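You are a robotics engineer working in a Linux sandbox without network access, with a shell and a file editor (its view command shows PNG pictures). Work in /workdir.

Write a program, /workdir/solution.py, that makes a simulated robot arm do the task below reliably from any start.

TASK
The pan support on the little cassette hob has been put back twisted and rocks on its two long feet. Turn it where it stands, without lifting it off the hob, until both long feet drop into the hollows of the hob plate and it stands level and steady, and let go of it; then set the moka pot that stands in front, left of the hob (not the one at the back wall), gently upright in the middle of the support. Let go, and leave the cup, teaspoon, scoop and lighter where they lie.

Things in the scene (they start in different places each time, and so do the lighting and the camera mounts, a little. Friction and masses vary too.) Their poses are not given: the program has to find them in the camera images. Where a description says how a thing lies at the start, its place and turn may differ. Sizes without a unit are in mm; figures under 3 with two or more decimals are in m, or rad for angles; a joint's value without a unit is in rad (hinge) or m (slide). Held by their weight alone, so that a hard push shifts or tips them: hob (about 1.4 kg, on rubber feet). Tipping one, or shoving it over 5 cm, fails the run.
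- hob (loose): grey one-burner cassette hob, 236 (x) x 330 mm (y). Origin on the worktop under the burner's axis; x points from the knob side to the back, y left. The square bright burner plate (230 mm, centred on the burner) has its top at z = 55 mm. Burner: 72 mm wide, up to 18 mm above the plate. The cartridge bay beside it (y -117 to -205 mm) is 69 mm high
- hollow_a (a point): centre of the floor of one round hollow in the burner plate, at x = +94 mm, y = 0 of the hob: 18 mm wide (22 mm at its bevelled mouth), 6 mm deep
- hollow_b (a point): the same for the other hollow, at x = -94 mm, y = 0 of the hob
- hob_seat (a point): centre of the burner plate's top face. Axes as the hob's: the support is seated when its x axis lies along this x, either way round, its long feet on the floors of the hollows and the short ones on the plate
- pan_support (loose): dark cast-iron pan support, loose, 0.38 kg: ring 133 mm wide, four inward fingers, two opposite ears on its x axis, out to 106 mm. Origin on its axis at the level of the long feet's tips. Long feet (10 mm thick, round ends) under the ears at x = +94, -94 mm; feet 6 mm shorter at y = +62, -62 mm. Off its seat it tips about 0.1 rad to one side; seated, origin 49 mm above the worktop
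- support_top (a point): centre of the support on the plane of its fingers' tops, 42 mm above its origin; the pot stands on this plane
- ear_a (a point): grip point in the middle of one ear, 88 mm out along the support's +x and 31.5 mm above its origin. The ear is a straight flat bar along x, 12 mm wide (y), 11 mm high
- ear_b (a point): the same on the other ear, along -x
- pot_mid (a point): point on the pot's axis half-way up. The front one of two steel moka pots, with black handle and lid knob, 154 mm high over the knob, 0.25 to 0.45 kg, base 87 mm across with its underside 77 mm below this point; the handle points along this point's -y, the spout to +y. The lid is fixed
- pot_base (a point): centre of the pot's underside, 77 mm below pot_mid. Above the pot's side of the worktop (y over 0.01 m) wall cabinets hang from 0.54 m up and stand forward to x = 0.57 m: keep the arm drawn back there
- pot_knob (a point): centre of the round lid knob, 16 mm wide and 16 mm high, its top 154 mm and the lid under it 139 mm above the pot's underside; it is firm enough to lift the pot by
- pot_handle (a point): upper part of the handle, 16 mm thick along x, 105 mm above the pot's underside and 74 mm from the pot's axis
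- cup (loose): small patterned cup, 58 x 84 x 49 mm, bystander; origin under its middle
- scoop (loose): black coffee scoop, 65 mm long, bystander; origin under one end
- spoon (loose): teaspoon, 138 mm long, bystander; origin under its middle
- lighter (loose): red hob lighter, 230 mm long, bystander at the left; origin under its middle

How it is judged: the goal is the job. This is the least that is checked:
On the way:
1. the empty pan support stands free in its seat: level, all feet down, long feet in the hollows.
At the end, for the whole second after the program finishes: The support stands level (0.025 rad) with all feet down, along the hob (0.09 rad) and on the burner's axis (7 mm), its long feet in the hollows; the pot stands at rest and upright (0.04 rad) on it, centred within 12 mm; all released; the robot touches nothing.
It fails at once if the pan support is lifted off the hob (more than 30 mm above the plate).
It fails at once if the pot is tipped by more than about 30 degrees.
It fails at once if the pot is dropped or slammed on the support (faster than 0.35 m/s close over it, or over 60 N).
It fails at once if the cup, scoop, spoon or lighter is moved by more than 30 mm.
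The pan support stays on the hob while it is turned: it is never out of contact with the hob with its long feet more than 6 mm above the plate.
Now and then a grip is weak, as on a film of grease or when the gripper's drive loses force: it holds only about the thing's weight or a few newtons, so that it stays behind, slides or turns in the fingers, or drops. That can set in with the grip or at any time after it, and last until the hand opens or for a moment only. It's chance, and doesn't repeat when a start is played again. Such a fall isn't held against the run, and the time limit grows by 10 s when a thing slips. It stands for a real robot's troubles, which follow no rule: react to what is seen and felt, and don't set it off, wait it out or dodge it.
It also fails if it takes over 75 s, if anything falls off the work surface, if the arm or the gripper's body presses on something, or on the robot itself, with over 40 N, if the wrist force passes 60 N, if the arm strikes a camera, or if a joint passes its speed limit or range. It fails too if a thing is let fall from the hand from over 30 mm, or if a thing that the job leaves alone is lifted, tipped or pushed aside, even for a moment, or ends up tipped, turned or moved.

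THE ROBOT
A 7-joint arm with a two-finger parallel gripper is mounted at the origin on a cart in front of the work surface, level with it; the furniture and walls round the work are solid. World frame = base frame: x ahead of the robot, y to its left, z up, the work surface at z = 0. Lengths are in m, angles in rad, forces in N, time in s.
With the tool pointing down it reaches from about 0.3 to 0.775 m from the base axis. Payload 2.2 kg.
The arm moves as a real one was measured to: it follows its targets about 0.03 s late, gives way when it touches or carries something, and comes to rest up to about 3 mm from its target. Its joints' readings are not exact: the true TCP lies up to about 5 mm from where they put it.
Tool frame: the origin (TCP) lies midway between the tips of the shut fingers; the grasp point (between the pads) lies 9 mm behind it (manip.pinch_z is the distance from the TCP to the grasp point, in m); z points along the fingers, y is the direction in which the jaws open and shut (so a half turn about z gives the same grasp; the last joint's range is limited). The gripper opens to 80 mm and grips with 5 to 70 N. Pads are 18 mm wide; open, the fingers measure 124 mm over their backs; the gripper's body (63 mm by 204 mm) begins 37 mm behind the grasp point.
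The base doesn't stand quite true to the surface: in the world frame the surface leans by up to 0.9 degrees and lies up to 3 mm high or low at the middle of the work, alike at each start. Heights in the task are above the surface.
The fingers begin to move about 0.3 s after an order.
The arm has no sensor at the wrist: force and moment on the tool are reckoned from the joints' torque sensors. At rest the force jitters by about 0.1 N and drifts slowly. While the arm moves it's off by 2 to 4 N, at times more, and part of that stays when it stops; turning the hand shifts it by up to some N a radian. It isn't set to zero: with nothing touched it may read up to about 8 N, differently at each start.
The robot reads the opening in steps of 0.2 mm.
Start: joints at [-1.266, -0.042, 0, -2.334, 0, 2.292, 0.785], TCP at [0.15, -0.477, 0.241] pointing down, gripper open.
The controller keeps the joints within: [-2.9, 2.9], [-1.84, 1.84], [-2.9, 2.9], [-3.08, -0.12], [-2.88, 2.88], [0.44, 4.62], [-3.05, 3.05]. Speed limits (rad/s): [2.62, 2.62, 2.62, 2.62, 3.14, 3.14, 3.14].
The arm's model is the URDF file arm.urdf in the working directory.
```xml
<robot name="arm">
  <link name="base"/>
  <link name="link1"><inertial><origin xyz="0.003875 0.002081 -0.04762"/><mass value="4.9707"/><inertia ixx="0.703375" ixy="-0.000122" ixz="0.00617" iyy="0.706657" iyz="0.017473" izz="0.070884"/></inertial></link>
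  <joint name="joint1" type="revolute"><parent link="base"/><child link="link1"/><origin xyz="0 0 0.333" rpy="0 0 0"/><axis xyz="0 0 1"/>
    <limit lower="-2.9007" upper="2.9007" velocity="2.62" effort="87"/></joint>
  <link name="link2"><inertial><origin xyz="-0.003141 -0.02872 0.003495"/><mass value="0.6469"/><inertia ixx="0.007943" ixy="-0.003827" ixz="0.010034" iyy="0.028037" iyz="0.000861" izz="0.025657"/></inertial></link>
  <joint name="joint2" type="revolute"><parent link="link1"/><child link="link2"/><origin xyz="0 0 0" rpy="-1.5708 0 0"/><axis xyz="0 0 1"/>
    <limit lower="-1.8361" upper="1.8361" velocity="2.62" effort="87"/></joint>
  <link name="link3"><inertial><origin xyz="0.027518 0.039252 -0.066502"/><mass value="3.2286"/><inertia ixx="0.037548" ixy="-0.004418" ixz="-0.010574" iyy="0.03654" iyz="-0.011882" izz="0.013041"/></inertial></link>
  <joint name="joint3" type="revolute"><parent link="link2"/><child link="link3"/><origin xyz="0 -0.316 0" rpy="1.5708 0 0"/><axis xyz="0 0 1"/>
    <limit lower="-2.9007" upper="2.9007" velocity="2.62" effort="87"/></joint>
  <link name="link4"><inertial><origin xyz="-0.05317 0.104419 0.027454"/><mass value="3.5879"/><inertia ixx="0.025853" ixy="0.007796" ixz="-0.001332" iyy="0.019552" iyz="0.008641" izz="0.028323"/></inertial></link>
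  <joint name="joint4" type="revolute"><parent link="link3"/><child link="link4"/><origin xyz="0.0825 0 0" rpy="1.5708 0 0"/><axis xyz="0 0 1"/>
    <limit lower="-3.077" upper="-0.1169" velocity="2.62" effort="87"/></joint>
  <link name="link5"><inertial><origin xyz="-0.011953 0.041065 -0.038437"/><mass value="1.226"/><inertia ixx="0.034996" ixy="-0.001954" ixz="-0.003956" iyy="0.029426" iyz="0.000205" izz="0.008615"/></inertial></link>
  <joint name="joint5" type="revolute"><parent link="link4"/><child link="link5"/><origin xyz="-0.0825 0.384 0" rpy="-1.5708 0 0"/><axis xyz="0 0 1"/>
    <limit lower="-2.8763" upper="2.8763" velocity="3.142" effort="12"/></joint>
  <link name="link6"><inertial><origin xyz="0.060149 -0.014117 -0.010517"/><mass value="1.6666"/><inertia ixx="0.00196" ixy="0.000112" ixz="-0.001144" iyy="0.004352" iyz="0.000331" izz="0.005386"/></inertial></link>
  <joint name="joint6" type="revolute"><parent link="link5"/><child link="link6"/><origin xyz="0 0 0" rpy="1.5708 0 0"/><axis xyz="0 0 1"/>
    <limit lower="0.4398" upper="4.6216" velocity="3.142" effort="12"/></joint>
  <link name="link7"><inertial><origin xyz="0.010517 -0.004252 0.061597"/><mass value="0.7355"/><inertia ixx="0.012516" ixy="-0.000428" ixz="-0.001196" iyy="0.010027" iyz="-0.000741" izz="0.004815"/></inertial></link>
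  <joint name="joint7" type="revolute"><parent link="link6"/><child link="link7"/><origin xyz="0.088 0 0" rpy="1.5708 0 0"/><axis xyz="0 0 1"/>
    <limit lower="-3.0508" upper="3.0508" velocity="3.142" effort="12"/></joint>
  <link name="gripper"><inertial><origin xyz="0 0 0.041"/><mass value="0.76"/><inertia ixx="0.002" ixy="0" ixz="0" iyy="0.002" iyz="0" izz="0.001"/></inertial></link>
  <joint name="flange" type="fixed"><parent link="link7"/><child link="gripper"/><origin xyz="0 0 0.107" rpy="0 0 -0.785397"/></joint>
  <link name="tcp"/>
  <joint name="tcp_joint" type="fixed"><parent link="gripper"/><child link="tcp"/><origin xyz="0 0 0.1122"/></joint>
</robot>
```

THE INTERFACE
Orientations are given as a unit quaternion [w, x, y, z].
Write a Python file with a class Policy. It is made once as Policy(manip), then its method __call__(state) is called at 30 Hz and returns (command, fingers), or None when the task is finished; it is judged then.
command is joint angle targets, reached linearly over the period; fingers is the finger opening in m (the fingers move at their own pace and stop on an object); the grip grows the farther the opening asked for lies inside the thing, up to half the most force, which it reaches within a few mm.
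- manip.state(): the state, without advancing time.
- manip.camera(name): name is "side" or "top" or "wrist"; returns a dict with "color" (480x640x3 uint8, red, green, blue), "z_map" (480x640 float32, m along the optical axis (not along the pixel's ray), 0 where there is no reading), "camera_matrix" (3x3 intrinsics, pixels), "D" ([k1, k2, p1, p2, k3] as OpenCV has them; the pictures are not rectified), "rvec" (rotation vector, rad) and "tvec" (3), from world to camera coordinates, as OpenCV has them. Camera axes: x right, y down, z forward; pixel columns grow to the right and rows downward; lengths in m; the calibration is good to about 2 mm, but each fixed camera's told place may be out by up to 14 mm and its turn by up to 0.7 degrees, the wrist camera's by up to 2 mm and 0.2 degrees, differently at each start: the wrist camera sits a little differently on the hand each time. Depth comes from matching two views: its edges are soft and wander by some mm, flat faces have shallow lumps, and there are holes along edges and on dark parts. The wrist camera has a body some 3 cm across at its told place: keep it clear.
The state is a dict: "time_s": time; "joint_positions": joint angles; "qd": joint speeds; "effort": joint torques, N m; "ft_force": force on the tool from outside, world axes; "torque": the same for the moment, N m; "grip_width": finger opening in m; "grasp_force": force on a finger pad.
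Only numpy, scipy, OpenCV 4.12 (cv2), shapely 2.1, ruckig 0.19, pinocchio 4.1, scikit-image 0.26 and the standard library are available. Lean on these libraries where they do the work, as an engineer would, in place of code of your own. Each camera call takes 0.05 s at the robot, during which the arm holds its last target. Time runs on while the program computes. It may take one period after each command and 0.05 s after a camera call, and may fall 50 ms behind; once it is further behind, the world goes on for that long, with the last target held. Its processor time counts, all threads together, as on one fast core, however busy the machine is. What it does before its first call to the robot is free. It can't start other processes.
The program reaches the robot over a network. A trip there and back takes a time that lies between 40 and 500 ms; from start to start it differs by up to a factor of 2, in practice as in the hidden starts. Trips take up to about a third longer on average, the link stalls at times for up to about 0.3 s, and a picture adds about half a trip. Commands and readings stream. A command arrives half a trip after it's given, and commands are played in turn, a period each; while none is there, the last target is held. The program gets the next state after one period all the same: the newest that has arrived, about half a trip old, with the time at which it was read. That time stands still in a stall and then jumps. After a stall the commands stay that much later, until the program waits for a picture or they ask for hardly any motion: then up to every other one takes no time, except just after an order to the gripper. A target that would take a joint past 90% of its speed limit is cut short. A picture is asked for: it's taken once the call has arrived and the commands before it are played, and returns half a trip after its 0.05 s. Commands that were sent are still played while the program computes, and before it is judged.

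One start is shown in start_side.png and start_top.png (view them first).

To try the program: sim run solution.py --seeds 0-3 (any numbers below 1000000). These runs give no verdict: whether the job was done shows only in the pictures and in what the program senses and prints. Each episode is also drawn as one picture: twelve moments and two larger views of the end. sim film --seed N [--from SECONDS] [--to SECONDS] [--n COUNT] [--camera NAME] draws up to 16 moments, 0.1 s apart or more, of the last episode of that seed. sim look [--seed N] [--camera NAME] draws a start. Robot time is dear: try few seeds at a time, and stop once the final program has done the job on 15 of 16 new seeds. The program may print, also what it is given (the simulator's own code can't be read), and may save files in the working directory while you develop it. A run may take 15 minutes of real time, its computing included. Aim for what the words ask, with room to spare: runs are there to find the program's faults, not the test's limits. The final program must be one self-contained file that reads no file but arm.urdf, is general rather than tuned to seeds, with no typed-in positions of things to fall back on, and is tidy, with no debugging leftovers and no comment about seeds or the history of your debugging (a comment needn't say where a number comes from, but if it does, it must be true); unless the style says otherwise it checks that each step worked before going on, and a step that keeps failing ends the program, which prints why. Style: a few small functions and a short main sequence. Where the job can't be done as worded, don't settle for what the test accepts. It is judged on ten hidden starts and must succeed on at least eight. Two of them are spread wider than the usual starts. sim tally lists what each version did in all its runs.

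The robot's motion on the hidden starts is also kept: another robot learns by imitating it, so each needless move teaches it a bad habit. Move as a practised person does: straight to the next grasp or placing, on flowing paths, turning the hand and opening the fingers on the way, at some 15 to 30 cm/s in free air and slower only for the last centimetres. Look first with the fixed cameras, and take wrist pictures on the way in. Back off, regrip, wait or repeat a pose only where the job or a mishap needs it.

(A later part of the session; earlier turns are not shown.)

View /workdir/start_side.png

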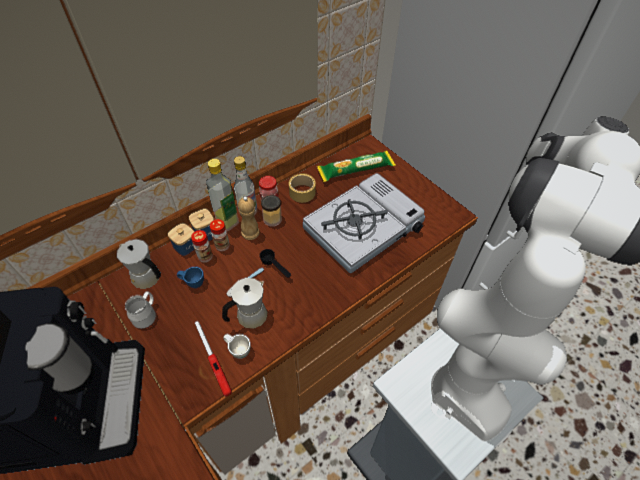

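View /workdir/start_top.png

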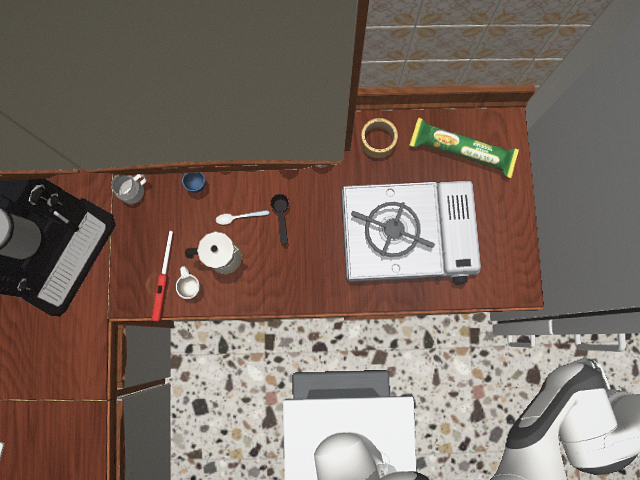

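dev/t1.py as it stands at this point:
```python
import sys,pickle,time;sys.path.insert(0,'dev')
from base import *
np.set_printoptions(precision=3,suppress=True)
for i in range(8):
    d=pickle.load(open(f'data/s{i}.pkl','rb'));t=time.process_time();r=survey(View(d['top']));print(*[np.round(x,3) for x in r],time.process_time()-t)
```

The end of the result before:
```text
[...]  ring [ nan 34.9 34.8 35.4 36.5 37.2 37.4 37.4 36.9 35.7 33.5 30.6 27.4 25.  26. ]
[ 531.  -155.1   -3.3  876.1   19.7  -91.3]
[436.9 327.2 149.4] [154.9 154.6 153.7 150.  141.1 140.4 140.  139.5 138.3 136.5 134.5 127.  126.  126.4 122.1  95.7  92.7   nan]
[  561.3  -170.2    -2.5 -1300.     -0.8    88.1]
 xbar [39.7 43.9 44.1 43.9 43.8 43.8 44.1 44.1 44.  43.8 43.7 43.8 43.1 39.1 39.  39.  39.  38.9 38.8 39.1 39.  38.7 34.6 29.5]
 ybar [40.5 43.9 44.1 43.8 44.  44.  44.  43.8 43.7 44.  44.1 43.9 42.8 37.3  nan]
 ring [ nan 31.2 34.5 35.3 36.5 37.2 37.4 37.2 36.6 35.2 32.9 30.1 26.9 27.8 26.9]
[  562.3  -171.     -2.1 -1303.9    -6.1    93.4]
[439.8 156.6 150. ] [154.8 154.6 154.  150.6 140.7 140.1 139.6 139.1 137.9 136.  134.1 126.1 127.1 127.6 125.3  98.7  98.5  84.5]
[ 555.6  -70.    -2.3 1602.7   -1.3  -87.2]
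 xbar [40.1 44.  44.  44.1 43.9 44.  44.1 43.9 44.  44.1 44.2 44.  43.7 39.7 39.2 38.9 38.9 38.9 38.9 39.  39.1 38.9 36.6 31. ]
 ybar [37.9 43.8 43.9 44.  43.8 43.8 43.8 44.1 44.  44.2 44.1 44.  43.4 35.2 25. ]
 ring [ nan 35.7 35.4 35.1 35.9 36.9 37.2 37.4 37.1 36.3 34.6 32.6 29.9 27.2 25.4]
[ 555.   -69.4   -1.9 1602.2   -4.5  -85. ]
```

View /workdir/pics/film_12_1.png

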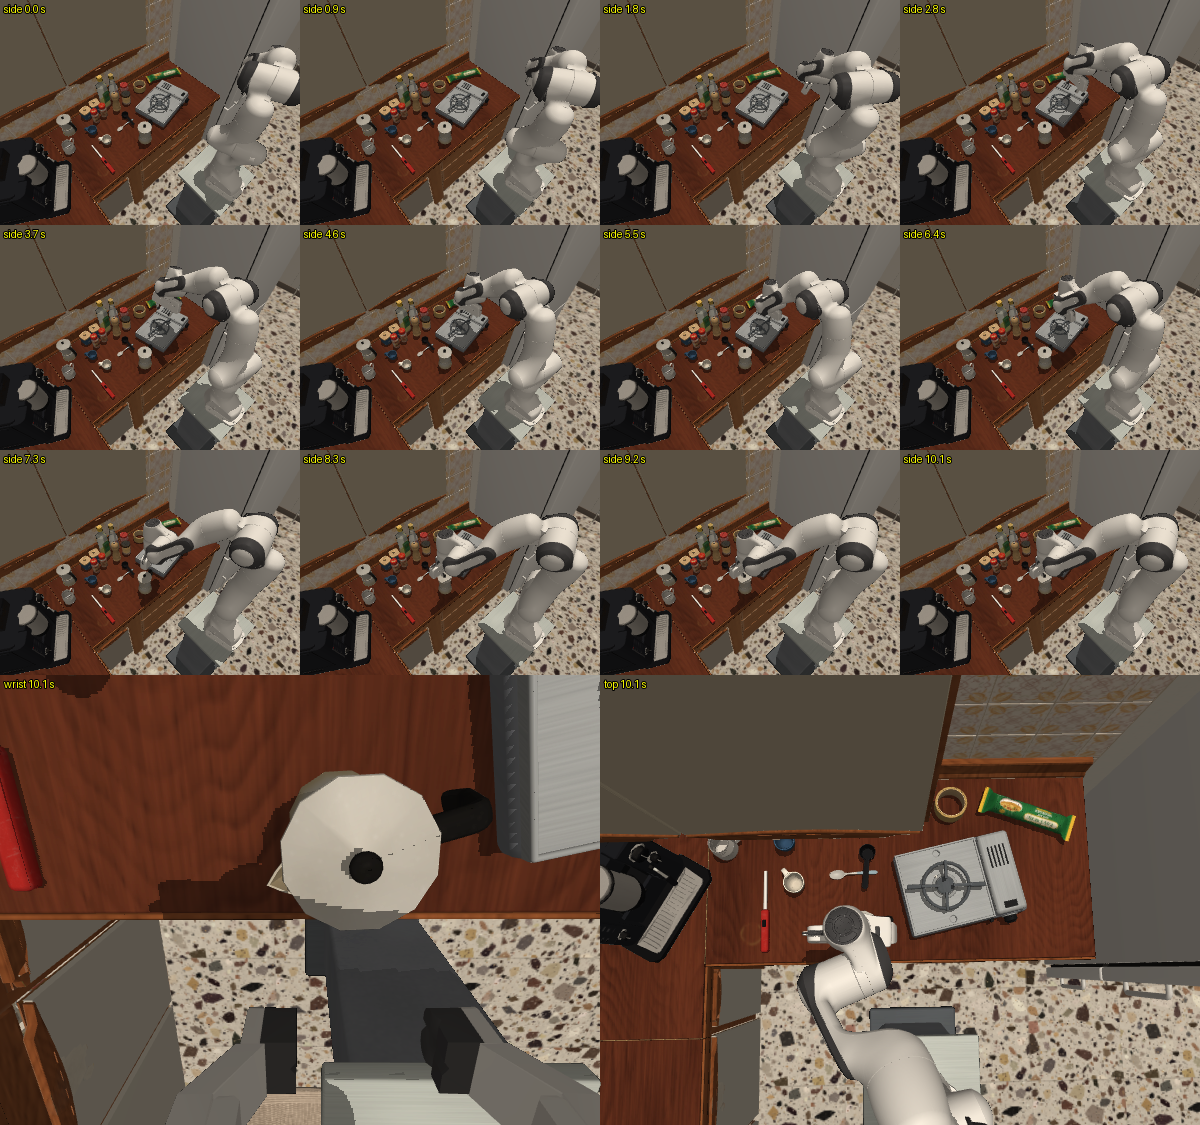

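```bash
cd /workdir; cat > solution.py <<'E'
"""Turn the hob's pan support into its seat, then stand the moka pot on it.

The top camera gives rough places; the wrist camera's depth gives exact ones and checks each step.
A pose is [x, y, z, yaw, pitch, roll]; a hand with no pitch or roll points straight down.
"""
import cv2
import numpy as np
import pinocchio as pin
import shapely
from scipy import ndimage
from scipy.optimize import least_squares

cv2.setNumThreads(1)

DT = 1 / 30
TRIES = 4
UP = np.array([0, 0, 1.0, 0, 0, 0])

PLATE_Z, BURNER_H, HOLLOW_X, HOLLOW_DEPTH = 0.055, 0.018, 0.094, 0.006
BURNER_OFFSET = 0.043                       # from the middle of the hob's outline, along its y
RING_R, RING_TOP, FINGER_END, FINGER_TOP, EAR_TOP = 0.0612, 0.0352, 0.068, 0.042, 0.037
EAR_X, EAR_WIDTH, EAR_TCP_Z = 0.088, 0.012, 0.024
POT_H, POT_REACH, KNOB_WIDTH, KNOB_TCP_DEPTH = 0.154, 0.09, 0.016, 0.012
HAND_HALF = np.array([0.032, 0.102])        # outline of the gripper's body
WRIST_H, WRIST_ROOM = 0.28, 0.07            # wrist above the TCP, and the room it needs sideways
CABINET = shapely.box(0.57, 0.01, 2, 2)
OPEN, SHUT = 0.038, 0.0
FAST, TURN, SLOW, ACCEL = 0.28, 0.16, 0.035, 0.9


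class Failed(Exception):
    """A step that cannot be completed."""


# ---------------------------------------------------------------- geometry

def wrap(angle, period=2 * np.pi):
    return (angle + period / 2) % period - period / 2


def rotation(pose):
    return pin.rpy.rpyToMatrix(pose[5], pose[4], pose[3])


def shifted(pose, x=0.0, y=0.0, z=0.0, lean=0.0):
    """The pose moved along its own axes; lean tips its top back towards its -x."""
    R = rotation(pose)
    roll, pitch, yaw = pin.rpy.matrixToRpy(R @ pin.rpy.rpyToMatrix(0.0, -lean, 0.0))
    return np.r_[pose[:3] + R @ [x, y, z], pose[3] + wrap(yaw - pose[3]), pitch, roll]


def standing(point, yaw, normal):
    """The pose at a point with the given heading and z axis."""
    n = pin.rpy.rpyToMatrix(0.0, 0.0, -yaw) @ normal / np.linalg.norm(normal)
    return np.r_[point, yaw, np.arctan2(n[0], n[2]), -np.arcsin(n[1])]


def local(points, pose):
    """x, y, z and distance from the z axis of points, in the frame of a pose."""
    x, y, z = ((points - pose[:3]) @ rotation(pose)).T
    return x, y, z, np.hypot(x, y)


def tilt(pose, other):
    return np.arccos(min(1.0, rotation(pose)[:, 2] @ rotation(other)[:, 2]))


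# ---------------------------------------------------------------- perception

def point_cloud(shot, step=2):
    """World points and colours of a picture, without the smeared pixels along depth edges."""
    z, box = shot["z_map"], np.ones((3, 3), np.uint8)
    jump = cv2.dilate(z, box) - cv2.erode(np.where(z > 0, z, np.float32(9)), box)
    v, u = np.multiply(np.nonzero(((z > 0) & (jump < 0.015 * z))[::step, ::step]), step)
    xy = cv2.undistortPoints(np.float32(np.c_[u, v])[:, None], shot["camera_matrix"], np.array(shot["D"]))
    R = cv2.Rodrigues(np.array(shot["rvec"]))[0]
    return (np.c_[xy[:, 0], np.ones(len(u))] * z[v, u, None] - shot["tvec"]) @ R, shot["color"][v, u]


def seen(points, name, least=30):
    """The points, thinned out for fitting; too few of them mean that the thing is not in view."""
    if len(points) < least:
        raise Failed(f"cannot see the {name}")
    return points[::1 + len(points) // 1500]


def fit_plane(points, bands):
    """[a, b, c] of the plane z = ax + by + c, fitted within ever narrower bands."""
    A = np.c_[points[:, :2], np.ones(len(points))]
    plane = np.array([0, 0, np.median(points[:, 2])])
    for band in bands:
        near = abs(A @ plane - points[:, 2]) < band
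        plane = np.linalg.lstsq(A[near], points[near, 2], rcond=None)[0]
    return plane


def patches(points, cell):
    """The solid patches that the points form from above, largest first."""
    if not len(points):
        return []
    ij = tuple(((points[:, :2] - points[:, :2].min(0)) / cell).astype(int).T + 2)
    grid = np.zeros(np.max(ij, axis=1) + 3, bool)
    grid[ij] = True
    solid = ndimage.binary_fill_holes(ndimage.binary_closing(grid))
    labels, count = ndimage.label(ndimage.binary_opening(solid, np.ones((3, 3))))
    found = [points[labels[ij] == k + 1] for k in range(count)]
    return sorted((p for p in found if len(p)), key=len, reverse=True)


def circle(points):
    centre, radius = cv2.minEnclosingCircle(np.float32(points[:, :2]))
    return np.array(centre), radius


def ear_heading(points, seat):
    """Heading of the support's ears, the way round that is nearest to the hob's."""
    x, y, z, r = local(points, seat)
    ears = seen((x + 1j * y)[(r > 0.074) & (r < 0.11) & (z > 0.021) & (z < 0.05)], "support's ears", 1)
    return seat[3] + np.angle(np.sum(ears ** 2)) / 2


def survey(shot):
    """From the top camera: rough seat pose, support heading and knob pose."""
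    p, rgb = point_cloud(shot, step=1)
    work = (p[:, 0] > 0.33) & (p[:, 0] < 0.78) & (abs(p[:, 1]) < 0.53) & (abs(p[:, 2] - 0.08) < 0.13)
    p, rgb = p[work], rgb[work]
    worktop = fit_plane(seen(p[p[:, 2] < 0.04], "worktop"), (0.02, 0.008, 0.005))
    p[:, 2] -= p[:, :2] @ worktop[:2] + worktop[2]
    grey = np.ptp(rgb, axis=1) < 0.3 * rgb.max(1)
    hobs = [k for k in patches(p[grey & (abs(p[:, 2] - 0.07) < 0.027)], 0.008) if circle(k)[1] > 0.15]
    if not hobs:
        raise Failed("cannot see the hob")
    middle, _, angle = cv2.minAreaRect(np.float32(hobs[0][:, :2]))
    seat = shifted(np.r_[middle, PLATE_Z, wrap(np.radians(angle), np.pi / 2), 0, 0], y=BURNER_OFFSET)
    tops = [k for k in patches(p[grey & (abs(p[:, 2] - 0.138) < 0.022)], 0.008) if 0.033 < circle(k)[1] < 0.075]
    lids = [c for c in (np.median(k[:, :2], axis=0) for k in tops) if c[1] > seat[1]]
    if not lids:
        raise Failed("cannot see the pot")
    return seat, ear_heading(p, seat), np.r_[min(lids, key=lambda c: c[0]), POT_H, seat[3], 0, 0]


def find_plate(points, seat):
    """The seat pose with its height and slope taken from the burner plate."""
    x, y, z, r = local(points, seat)
    on_plate = (abs(x) < 0.1) & (abs(y) < 0.1) & (r > 0.04) & (abs(z) < 0.012)
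    a, b, c = fit_plane(seen(points[on_plate], "burner plate"), (0.005, 0.002, 0.001))
    return standing([*seat[:2], a * seat[0] + b * seat[1] + c], seat[3], [-a, -b, 1])


def find_seat(points, guess):
    """The seat pose from the plate, the burner's cap and such hollows as are in full view."""
    seat = find_plate(points, guess)
    _, _, z, r = local(points, seat)
    caps = patches(points[(r < 0.07) & (abs(z - BURNER_H) < 0.003)], 0.002)
    if not caps:
        raise Failed("cannot see the burner")
    seat[:2] = circle(caps[0])[0]
    x, y, z, r = local(points, seat)
    floor = (abs(r - HOLLOW_X) < 0.013) & (abs(y) < 0.04) & (abs(z + HOLLOW_DEPTH) < 0.003)
    ends = {}
    for side in (-1, 1):
        for patch in patches(points[floor & (x * side > 0)], 0.002)[:1]:
            if min(cv2.minAreaRect(np.float32(patch[:, :2]))[1]) > 0.012:
                ends[side] = circle(patch)[0]
    if ends:
        dx, dy = ends.get(1, seat[:2]) - ends.get(-1, seat[:2])
        seat[3] = np.arctan2(dy, dx)
    if len(ends) == 2:
        seat[:2] = (ends[1] + ends[-1]) / 2
    return find_plate(points, seat)


def find_support(points, seat, heading):
    """The support's pose, by fitting the tops of its ring, fingers and ears."""
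    _, _, z, r = local(points, seat)
    iron = seen(points[(r < 0.118) & (z > 0.024) & (z < 0.055)], "support", 200)

    def misfit(pose):
        x, y, z, r = local(iron, pose)
        across = np.array([r - RING_R, x, y])
        part = abs(across).argmin(0)
        on_bar = np.minimum(abs(x), abs(y)) < 0.0045
        top = np.where(r > FINGER_END, EAR_TOP, np.where(on_bar, FINGER_TOP, RING_TOP))
        return np.r_[0.3 * np.choose(part, across), z - top]

    start = standing(seat[:3], heading, rotation(seat)[:, 2])
    return least_squares(misfit, start, loss="soft_l1", f_scale=0.001, x_scale=[1, 1, 1, 15, 15, 15],
                         ftol=1e-4, max_nfev=20).x


def is_seated(support, seat):
    _, _, z, r = local(support[:3], seat)
    return (tilt(support, seat) < 0.02 and z < 0.002 - HOLLOW_DEPTH and r < 0.006
            and abs(wrap(support[3] - seat[3], np.pi)) < 0.07)


def find_knob(points, guess, hand):
    """The pose of the top of the pot's knob, with its z along the pot's axis."""
    _, _, z, r = local(points, guess)
    high = points[(r < 0.15) & (points[:, 2] > 0.115) & (local(points, hand)[2] < -0.006)]
    lids = [k for k in patches(high, 0.004) if circle(k)[1] > 0.03]
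    if not lids:
        raise Failed("cannot see an upright pot")
    lid = lids[0]
    knob = np.r_[np.median(lid[np.argsort(lid[:, 2])[-60:]], axis=0), guess[3], 0, 0]
    for _ in range(4):
        x, y, z, r = local(lid, knob)
        cone = seen(np.c_[x, y, r, np.ones(len(r)), z][(r > 0.014) & (r < 0.038)], "pot's lid")
        a, b, _, apex = np.linalg.lstsq(cone[:, :4], cone[:, 4], rcond=None)[0]
        cap = seen(np.c_[x, y, z][(r < 0.018) & (z > apex + 0.008)], "pot's knob", 10)
        top = shifted(knob, *circle(cap)[0], np.median(cap[:, 2]))
        knob = standing(top[:3], guess[3], rotation(knob) @ [-a, -b, 1])
    return knob


def is_placed(knob, support):
    _, _, z, r = local(shifted(knob, z=-POT_H)[:3], support)
    return tilt(knob, support) < 0.03 and r < 0.009 and abs(z - FINGER_TOP) < 0.005


# ---------------------------------------------------------------- planning

def ear_grip(support, side):
    return shifted(support, x=side * EAR_X, z=EAR_TCP_Z)


def choose_ear(seat, heading, knob):
    """-1 for the near ear, or +1 for the far one if the gripper's body would brush the pot."""
    def room(side):
        grips = [ear_grip(np.r_[seat[:3], yaw, 0, 0], side) for yaw in np.linspace(heading, seat[3], 15)]
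        gaps = [np.abs(local(knob[:3], grip)[:2]) - HAND_HALF for grip in grips]
        return np.linalg.norm(np.maximum(gaps, 0), axis=1).min() - POT_REACH
    return -1 if room(-1) > min(0.012, room(1)) else 1


def knob_grip(knob, lean):
    return shifted(knob, x=0.005 * lean, z=0.008 * lean - KNOB_TCP_DEPTH, lean=lean)


def choose_lean(knob, goal):
    """The least backward lean of the hand that keeps the wrist off the wall cabinets."""
    for lean in np.linspace(0, 0.4, 9):
        wrist = [shifted(knob_grip(end, lean), z=WRIST_H)[:2] for end in (knob, goal)]
        if shapely.LineString(wrist).distance(CABINET) > WRIST_ROOM:
            break
    return lean


def span(steps):
    """Length of pose steps, with turns counted as the travel of the hand's far parts."""
    return np.linalg.norm(steps * [1, 1, 1, 0.13, 0.2, 0.2], axis=-1)


def trajectory(poses, speed, blend, creep):
    """One pose per period through rounded corners, slow over the last `creep` metres."""
    path, u = [poses[0]], np.linspace(0, 1, 20)[:, None]
    for corner, after in zip(poses[1:], poses[2:]):
        a, b = (corner + (p - corner) * min(0.7, blend / max(span(p - corner), 1e-6)) for p in (path[-1], after))
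        path.extend((1 - u) ** 2 * a + 2 * u * (1 - u) * corner + u ** 2 * b)
    path = np.array([*path, poses[-1]])
    along = np.r_[0, np.cumsum(span(np.diff(path, axis=0)) + 1e-9)]
    s = along[-1] * (1 - np.cos(np.linspace(0, np.pi, 300))) / 2
    left = along[-1] - s
    run_up = np.minimum.reduce([s, left, np.maximum(left - creep, 0) + SLOW ** 2 / (2 * ACCEL)])
    v = np.minimum(speed, np.sqrt(2 * ACCEL * run_up))
    t = np.r_[0, np.cumsum(2 * np.diff(s) / (v[1:] + v[:-1]))]
    at = ndimage.uniform_filter1d(np.interp(np.arange(0, t[-1] + 2 * DT, DT), t, s), 3, mode="nearest")
    return np.array([np.interp(at, along, column) for column in path.T]).T


# ---------------------------------------------------------------- robot

class Robot:
    """The arm and its senses. Motions are generators that yield one command per period."""

    def __init__(self, manip):
        self.manip = manip
        self.model = pin.buildModelFromUrdf("arm.urdf")
        self.data = self.model.createData()
        self.frame = self.model.getFrameId("tcp")
        self.state = manip.state()
        self.q = np.array(self.state["joint_positions"])
        self.fingers = min(self.state["grip_width"], 0.08)
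        tcp = self.tcp()
        self.pose = np.r_[tcp.translation, np.arctan2(tcp.rotation[1, 0], tcp.rotation[0, 0]), 0, 0]

    def tcp(self):
        pin.framesForwardKinematics(self.model, self.data, self.q)
        return self.data.oMf[self.frame].copy()

    def look(self):
        return point_cloud(self.manip.camera("wrist"))[0]

    def command(self, pose):
        """The command for a hand pose near the last one; joint 3 stays put, keeping the elbow up."""
        R, moving = rotation(pose) @ np.diag([1.0, -1, -1]), [0, 1, 3, 4, 5, 6]
        for _ in range(3):
            tcp = self.tcp()
            J = pin.computeFrameJacobian(self.model, self.data, self.q, self.frame, pin.LOCAL_WORLD_ALIGNED)
            error = np.r_[pose[:3] - tcp.translation, pin.log3(R @ tcp.rotation.T)]
            self.q[moving] += np.linalg.solve(J[:, moving], error)
        if np.any(self.q < self.model.lowerPositionLimit) or np.any(self.q > self.model.upperPositionLimit):
            raise Failed("the next pose is out of reach")
        self.pose = pose
        return self.q.copy(), self.fingers

    def move(self, *poses, speed=FAST, blend=0.06, creep=0.0, stop=lambda: False, shut=False):
        """Flow through the poses; False if `stop` cut it short. `shut` starts the fingers on arrival."""
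        steps = trajectory([self.pose, *poses], speed, blend, creep)
        for k, pose in enumerate(steps):
            if stop():
                return False
            if shut and (len(steps) - k) * DT < 0.25:
                self.fingers = SHUT
            yield self.command(pose)
        return True

    def wait(self, done, seconds):
        for _ in range(round(seconds / DT)):
            if done():
                return True
            yield self.command(self.pose)
        return False

    def holds(self, width):
        return abs(self.state["grip_width"] - width) < 0.004

    def grasp(self, grip, width):
        """Come down on a grip pose and shut the fingers; True if they hold a thing of that width."""
        self.fingers = OPEN
        yield from self.move(shifted(grip, z=0.04), grip, blend=0.025, creep=0.006, shut=True)
        return (yield from self.wait(lambda: self.holds(width) and self.state["grasp_force"] > 15, 1.5))

    def release(self):
        self.fingers = OPEN
        if not (yield from self.wait(lambda: self.state["grip_width"] > OPEN - 0.012, 3)):
            raise Failed("the fingers do not open")

    def touch_guard(self, below, newtons):
        """A test for having landed: the upward force has grown since the hand came below a height."""
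        free = [self.state["ft_force"][2]]

        def landed():
            if self.pose[2] > below:
                free.append(self.state["ft_force"][2])
                return False
            return self.state["ft_force"][2] - np.median(free[-5:]) > newtons
        return landed


# ---------------------------------------------------------------- the job

def turn_support(robot, support, seat, side):
    """Swing the support round on its long feet by one ear and let it down into the hollows."""
    normal = rotation(seat)[:, 2]
    arc = [ear_grip(standing(p[:3], p[3], normal), side) for p in np.linspace(support[:4], seat[:4], 16)]
    if (yield from robot.grasp(arc[0], EAR_WIDTH)):
        if (yield from robot.move(*arc[1:], speed=TURN, creep=0.006, stop=lambda: not robot.holds(EAR_WIDTH))):
            yield from robot.move(arc[-1] - HOLLOW_DEPTH * UP, speed=SLOW / 2, stop=robot.touch_guard(np.inf, 8))
    yield from robot.release()


def seat_support(robot, seat, heading, knob):
    """Turn the support until it is seen to stand free in its seat, and return its pose."""
    side, way = choose_ear(seat, heading, knob), []
    for attempt in range(TRIES + 1):
        yield from robot.move(*way, shifted(np.r_[seat[:3], heading, 0, 0], x=-0.05, z=0.15, lean=0.25))
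        points = robot.look()
        seat = find_seat(points, seat)
        heading += wrap(ear_heading(points, seat) - heading, np.pi)
        support = find_support(points, seat, heading)
        if is_seated(support, seat):
            return support
        if attempt == TRIES:
            raise Failed("the support will not settle in its seat")
        yield from turn_support(robot, support, seat, side)
        if side < 0:                        # at the near ear the camera is already over the ring
            points = robot.look()
            plate = find_plate(points, seat)
            support = find_support(points, plate, robot.pose[3])
            if is_seated(support, plate):
                return support
        heading, way = robot.pose[3], [robot.pose + 0.07 * UP]


def carry_pot(robot, knob, goal):
    """Take the pot by its knob and set it down at the goal; False if it slips out."""
    lean = choose_lean(knob, goal)
    grip, place = knob_grip(knob, lean), knob_grip(goal, lean)
    held = yield from robot.grasp(grip, KNOB_WIDTH)
    if held:
        over = place + 0.025 * UP
        lifted = np.r_[grip[:2], max(over[2], grip[2] + 0.015), grip[3:]]
        landed = robot.touch_guard(place[2] + 0.008, 9)

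        def stop():
            return not robot.holds(KNOB_WIDTH) or (span(robot.pose - place) < 0.04 and landed())
        yield from robot.move(lifted, over, place - 0.002 * UP, blend=0.05, creep=0.012, stop=stop)
        held = robot.holds(KNOB_WIDTH)
    yield from robot.release()
    return held


def place_pot(robot, knob, support):
    """Move the pot until it is seen to stand upright in the middle of the support."""
    goal = standing(shifted(support, z=FINGER_TOP + POT_H)[:3], knob[3], rotation(support)[:, 2])
    view = shifted(knob, x=-0.015, y=-0.02, z=0.055)
    yield from robot.move(np.r_[robot.pose[:2], view[2], robot.pose[3:]], view, blend=0.08)
    knob = find_knob(robot.look(), knob, robot.pose)
    for _ in range(TRIES):
        if not (yield from carry_pot(robot, knob, goal)):
            print("the pot slipped out of the fingers")
        yield from robot.move(shifted(robot.pose, z=0.03), shifted(robot.pose, x=-0.025, z=0.045), blend=0.015)
        knob = find_knob(robot.look(), robot.pose, robot.pose)
        if is_placed(knob, support):
            return
    raise Failed("the pot will not stand in the middle of the support")


def job(robot):
    try:
        seat, heading, knob = survey(robot.manip.camera("top"))
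        support = yield from seat_support(robot, seat, heading, knob)
        yield from place_pot(robot, knob, support)
        print("done: the support is seated and the pot stands on it")
    except Failed as why:
        print("stopped:", why)


class Policy:
    def __init__(self, manip):
        self.robot = Robot(manip)
        self.steps = job(self.robot)

    def __call__(self, state):
        self.robot.state = state
        return next(self.steps, None)
E
cat > dev/tail.py <<'E'

import pickle as _pk, time as _t
np.set_printoptions(precision=1,suppress=True,linewidth=200)
_P=Policy;_G={}
def _spy(n,fmt):
    f=globals()[n]
    def g(*a,**k):
        t=_t.process_time();r=f(*a,**k);print('%.1f'%_G['r'].state['time_s'],n,fmt(r,*a),'(%dms)'%(1000*(_t.process_time()-t)));return r
    globals()[n]=g
_spy('survey',lambda r,*a:(r[0][:4]*1e3,round(r[1],2),r[2][:2]*1e3))
_spy('find_seat',lambda r,*a:r*1e3)
_spy('is_seated',lambda r,s,h:'%s %s yaw %.3f tilt %.3f'%(r,np.array(local(s[:3],h))*1e3,s[3]-h[3],tilt(s,h)))
_spy('find_knob',lambda r,*a:r*1e3)
_spy('is_placed',lambda r,k,s:'%s %s tilt %.3f'%(r,np.array(local(shifted(k,z=-POT_H)[:3],s))*1e3,tilt(k,s)))
_spy('choose_ear',lambda r,*a:r);_spy('choose_lean',lambda r,*a:r)
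class _M:
    def __init__(s,m): s.m=m;s.shots=[];s.state=m.state
    def camera(s,n):
        c=s.m.camera(n);s.shots.append((n,c,_G['r'].pose.copy()));return c
class Policy(_P):
    def __init__(s,m):
        s.M=_M(m);super().__init__(s.M);_G['r']=s.robot;s.log=[]
    def __call__(s,st):
        r=super().__call__(st);R=s.robot;s.log.append((st,R.pose.copy(),R.q.copy(),R.fingers))
        if r is None:
            tag='%05d'%(abs(s.M.shots[0][1]['tvec'][0])*1e7%1e5);print('tag',tag)
            _pk.dump((s.log,s.M.shots),open('data/r_%s.pkl'%tag,'wb'))
        return r
E
cat > dev/t2.py <<'E'
import sys,pickle,glob,time;sys.path.insert(0,'.')
from solution import *
np.set_printoptions(precision=1,suppress=True,linewidth=200)
for i in range(8):
    t=time.process_time();s,h,k=survey(pickle.load(open(f'data/s{i}.pkl','rb'))['top']);print(s*1e3,h,k*1e3,time.process_time()-t)
for f in sorted(glob.glob('data/w_*')):
    log,sh=pickle.load(open(f,'rb'));s,h,k=survey(sh[0][1]);print(f,s*1e3,h)
    for i in (1,2,3):
        t=time.process_time();P=point_cloud(sh[i][1])[0];S=find_seat(P,s);U=find_support(P,S,h+wrap(ear_heading(P,S)-h,np.pi));print(S*1e3,U*1e3,np.array(local(U[:3],S))*1e3,time.process_time()-t)
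    print(find_knob(point_cloud(sh[4][1])[0],k,np.r_[sh[4][2],0])*1e3)
E
OMP_NUM_THREADS=1 python dev/t2.py
```

```text
[ 562.3 -178.8   55.  -294.3    0.     0. ] -1.3233354477160173 [ 448.8  324.4  154.  -294.3    0.     0. ] 0.12075779900000005
[549.1 -53.9  55.  150.3  -0.    0. ] 1.6237740220432173 [427.8 168.4 154.  150.3   0.    0. ] 0.07901106599999996
[ 562.8 -159.8   55.  -238.5    0.     0. ] 0.3924899634994856 [ 448.8  262.2  154.  -238.5    0.     0. ] 0.09384869299999998
[ 527.1 -174.5   55.    17.8   -0.     0. ] 0.8643155661283851 [478.5 196.7 154.   17.8   0.    0. ] 0.09913525199999995
[ 538.9 -170.9   55.  -256.3    0.     0. ] 0.6281043381413777 [ 443.6  277.9  154.  -256.3    0.     0. ] 0.09020346200000007
[ 528.8 -115.7   55.  -121.1    0.     0. ] 0.4640431693718615 [ 463.   266.4  154.  -121.1    0.     0. ] 0.0666310069999998
[ 513.5 -170.7   55.   -81.9    0.     0. ] 1.0972014211842898 [469.4 204.2 154.  -81.9   0.    0. ] 0.06654921299999983
[ 550.8 -127.5   55.  -150.4    0.     0. ] -0.9766379986781968 [ 435.9  275.3  154.  -150.4    0.     0. ] 0.068222279
data/w_160.pkl [ 562.8 -159.8   55.  -238.5    0.     0. ] 0.3924899634994856
[ 553.8 -156.6   57.6 -198.    -7.5   -6.6] [ 555.1 -154.9   57.2  393.    -2.4 -103.3] [ 0.9  1.9 -0.5  2.1] 0.035786885000000046
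[ 554.1 -157.1   57.7 -194.8   -7.4   -7.1] [ 555.2 -154.9   57.1  395.6   -2.8 -103.8] [ 0.6  2.4 -0.5  2.4] 0.03128996099999992
[ 553.3 -156.5   58.1 -190.    -6.6   -7.4] [ 555.9 -155.    57.4  392.6   -1.7 -104.1] [ 2.3  1.9 -0.7  3. ] 0.027600537999999952
[ 434.5  260.6  149.3 -238.5    2.3  -11.8]
data/w_174.pkl [ 527.1 -174.5   55.    17.8   -0.     0. ] 0.8643155661283851
[ 532.8 -155.1   59.4   46.5   -4.1   -6.5] [ 530.  -156.1   58.9  873.1    1.5 -101.5] [-2.8 -0.9 -0.5  2.9] 0.032059746999999916
[ 533.  -155.1   59.5   49.6   -4.3   -6.4] [ 530.  -156.    58.9  874.7    1.1 -100.4] [-3.1 -0.7 -0.6  3.1] 0.034018010999999904
[ 528.  -164.1   59.3  -41.2   -3.7   -6.2] [ 531.1 -155.4   58.4  872.1    5.9 -101. ] [ 2.8  8.8 -0.8  9.2] 0.02910242899999993
[480.3 215.9 151.2  17.8  -0.1 -12.8]
data/w_182.pkl [ 562.3 -178.8   55.  -294.3    0.     0. ] -1.3233354477160173
[ 557.5 -173.    59.2 -233.1   -6.8   -7.5] [  561.6  -170.6    58.5 -1298.7   -10.4    96.3] [ 3.4  3.3 -0.6  4.8] 0.03358468799999992
[ 557.8 -173.    59.1 -236.3   -6.9   -6.8] [  561.6  -170.6    58.6 -1299.2   -10.1    97. ] [ 3.1  3.2 -0.6  4.5] 0.03243148699999998
[ 557.9 -172.7   59.  -232.8   -7.2   -4.3] [  562.5  -171.     58.3 -1303.5    -7.1   100.3] [ 4.1  2.7 -0.7  5. ] 0.02931263999999989
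[ 436.8  327.   149.4 -294.3    2.6  -10.9]
data/w_58.pkl [549.1 -53.9  55.  150.3  -0.    0. ] 1.6237740220432173
[557.2 -69.6  56.4 233.   -3.3  -8.3] [ 555.8  -69.9   56.  1602.7    5.8  -97.6] [-1.4 -0.  -0.4  1.4] 0.03823984299999994
[556.9 -69.4  56.4 232.4  -3.1  -7.5] [ 555.9  -70.    56.1 1603.8    6.6  -98.6] [-1.1 -0.3 -0.3  1.2] 0.03390660099999998
[556.8 -69.6  57.1 239.9  -1.4  -7.9] [ 555.5  -69.9   56.6 1604.5    8.5  -95.6] [-1.3  0.  -0.5  1.3] 0.03181223200000005
[439.6 156.7 150.1 150.3   0.7 -15.9]
```

```bash
cd /workdir; cat solution.py dev/tail.py > dev/dbg.py; sim run dev/dbg.py --seeds 0-3
cat > dev/lg.py <<'E'
import sys,pickle;sys.path.insert(0,'.')
from solution import *
np.set_printoptions(precision=1,suppress=True,linewidth=200,floatmode='fixed')
m=pin.buildModelFromUrdf('arm.urdf');d=m.createData()
log,sh=pickle.load(open(f'data/r_{sys.argv[1]}.pkl','rb'))
a,b,k=float(sys.argv[2]),float(sys.argv[3]),int(sys.argv[4])
for st,p,q,f in log[::k]:
    if a<=st['time_s']<=b:
        pin.framesForwardKinematics(m,d,st['joint_positions']);T=d.oMf[m.getFrameId('tcp')]
        print('%.2f'%st['time_s'],p[:4]*1e3,(T.translation-p[:3])*1e3,st['ft_force'],'%.0f %.1f %.1f'%(f*1e3,st['grip_width']*1e3,st['grasp_force']))
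E
```

```text
seed 0: ran (20.06 s)
  peaks (forces smoothed over 0.04 s; joint_speed as a share of its limit): {'wrist_N': 6.88, 'joint_speed': 0.38}
  printed:
    0.0 survey (array([ 562.3, -178.8,   55. , -294.3]), np.float64(-1.32), array([448.8, 324.4])) (115ms)
    0.0 choose_ear -1 (0ms)
    2.4 find_seat [ 557.6 -173.1   59.2 -234.2   -6.5   -7. ] (18ms)
    2.4 is_seated False [ 3.2  3.9 -0.6  5.1] yaw -1.065 tilt 0.095 (0ms)
    6.6 is_seated False [-3.   0.4 -8.1  3.1] yaw 0.011 tilt 0.036 (0ms)
    7.7 find_seat [ 557.  -173.2   58.9 -234.2   -4.7   -6.1] (11ms)
    7.7 is_seated True [-1.9  0.6 -6.5  2. ] yaw -0.000 tilt 0.001 (0ms)
    9.9 find_knob [ 436.3  327.1  149.5 -294.3   -1.3   -7.5] (7ms)
    9.9 choose_lean 0.1 (0ms)
    the pot slipped out of the fingers
    13.0 find_knob [ 434.2  327.1  149.4 -293.5  -18.7  -10.7] (11ms)
    13.0 is_placed False [-231.4  456.   -52.7  511.3] tilt 0.014 (0ms)
    13.0 choose_lean 0.05 (0ms)
    18.5 find_knob [ 556.9 -171.6  247.1 -293.9   -1.9   -8.2] (16ms)
    18.5 is_placed True [ 1.8 -0.6 40.8  1.9] tilt 0.004 (0ms)
    done: the support is seated and the pot stands on it
    tag 65959
seed 1: ran (18.94 s)
  peaks (forces smoothed over 0.04 s; joint_speed as a share of its limit): {'wrist_N': 5.48, 'joint_speed': 0.37}
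  printed:
    0.0 survey (array([549.1, -53.9,  55. , 150.3]), np.float64(1.62), array([427.8, 168.4])) (107ms)
    0.0 choose_ear -1 (0ms)
    2.9 find_seat [556.7 -69.5  56.4 230.7  -2.4  -8.3] (15ms)
    2.9 is_seated False [-1.1 -0.1 -0.3  1.1] yaw 1.377 tilt 0.094 (3ms)
    7.3 is_seated False [-5.2  1.4 -8.2  5.4] yaw 0.013 tilt 0.046 (0ms)
    8.4 find_seat [556.5 -66.6  55.4 230.7   0.2  -8.6] (19ms)
    8.4 is_seated True [-3.9 -1.4 -6.3  4.2] yaw 0.004 tilt 0.001 (0ms)
    9.8 find_knob [439.9 155.9 149.9 150.3   1.7 -10.4] (12ms)
    9.8 choose_lean 0.1 (0ms)
    the pot slipped out of the fingers
    12.8 find_knob [438.8 156.8 149.5 151.3  -7.8 -16.7] (7ms)
    12.8 is_placed False [-57.7 244.  -51.1 250.7] tilt 0.010 (0ms)
    12.8 choose_lean 0.1 (0ms)
    17.4 find_knob [553.7 -65.7 244.4 151.3   3.1 -11.8] (12ms)
    17.4 is_placed True [ 0.7  0.8 41.3  1.1] tilt 0.004 (0ms)
    done: the support is seated and the pot stands on it
    tag 78651
seed 2: ran (16.36 s)
  peaks (forces smoothed over 0.04 s; joint_speed as a share of its limit): {'wrist_N': 5.45, 'joint_speed': 0.39}
  printed:
    0.0 survey (array([ 562.8, -159.8,   55. , -238.5]), np.float64(0.39), array([448.8, 262.2])) (111ms)
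    0.0 choose_ear -1 (0ms)
    2.5 find_seat [ 553.  -157.2   57.7 -193.6   -7.1   -7.5] (23ms)
    2.5 is_seated False [ 1.2  2.6 -0.5  2.8] yaw 0.588 tilt 0.093 (0ms)
    6.3 is_seated False [-3.8  0.9 -8.4  3.9] yaw 0.028 tilt 0.048 (0ms)
    7.5 find_seat [ 552.5 -156.2   57.3 -193.6   -5.5  -10.4] (16ms)
    7.5 is_seated True [-1.  -0.9 -6.5  1.3] yaw 0.002 tilt 0.001 (0ms)
    9.5 find_knob [ 434.   261.2  149.  -238.5    0.4  -13.4] (11ms)
    9.5 choose_lean 0.05 (0ms)
    14.8 find_knob [ 551.  -154.8  245.8 -238.    -0.6  -10.1] (11ms)
    14.8 is_placed True [-0.5  0.1 41.   0.6] tilt 0.005 (0ms)
    done: the support is seated and the pot stands on it
    tag 20985
seed 3: ran (15.83 s)
  peaks (forces smoothed over 0.04 s; joint_speed as a share of its limit): {'wrist_N': 5.28, 'joint_speed': 0.37}
  printed:
    0.0 survey (array([ 527.1, -174.5,   55. ,   17.8]), np.float64(0.86), array([478.5, 196.7])) (108ms)
    0.0 choose_ear -1 (4ms)
    2.4 find_seat [ 533.1 -154.6   59.3   48.3   -3.9   -7.2] (19ms)
    2.4 is_seated False [-3.4 -1.4 -0.6  3.7] yaw 0.826 tilt 0.093 (0ms)
    6.3 is_seated False [-3.5 -0.6 -7.8  3.6] yaw 0.002 tilt 0.031 (0ms)
    7.3 find_seat [ 532.7 -154.1   58.6   48.3   -1.8   -7.9] (15ms)
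    7.3 is_seated True [-1.8 -0.1 -6.5  1.8] yaw 0.001 tilt 0.001 (0ms)
    9.2 find_knob [480.1 215.5 151.1  17.8  -1.5 -10. ] (12ms)
    9.2 choose_lean 0.05 (0ms)
    14.3 find_knob [ 528.7 -151.8  246.8   18.2   -8.3  -14.2] (11ms)
    14.3 is_placed True [-0.9  0.2 40.7  0.9] tilt 0.010 (0ms)
    done: the support is seated and the pot stands on it
    tag 28009
seed 0 drawn, picture: /workdir/pics/film_16_0.png
seed 1 drawn, picture: /workdir/pics/film_16_1.png
seed 2 drawn, picture: /workdir/pics/film_16_2.png
seed 3 drawn, picture: /workdir/pics/film_16_3.png
4 run
```

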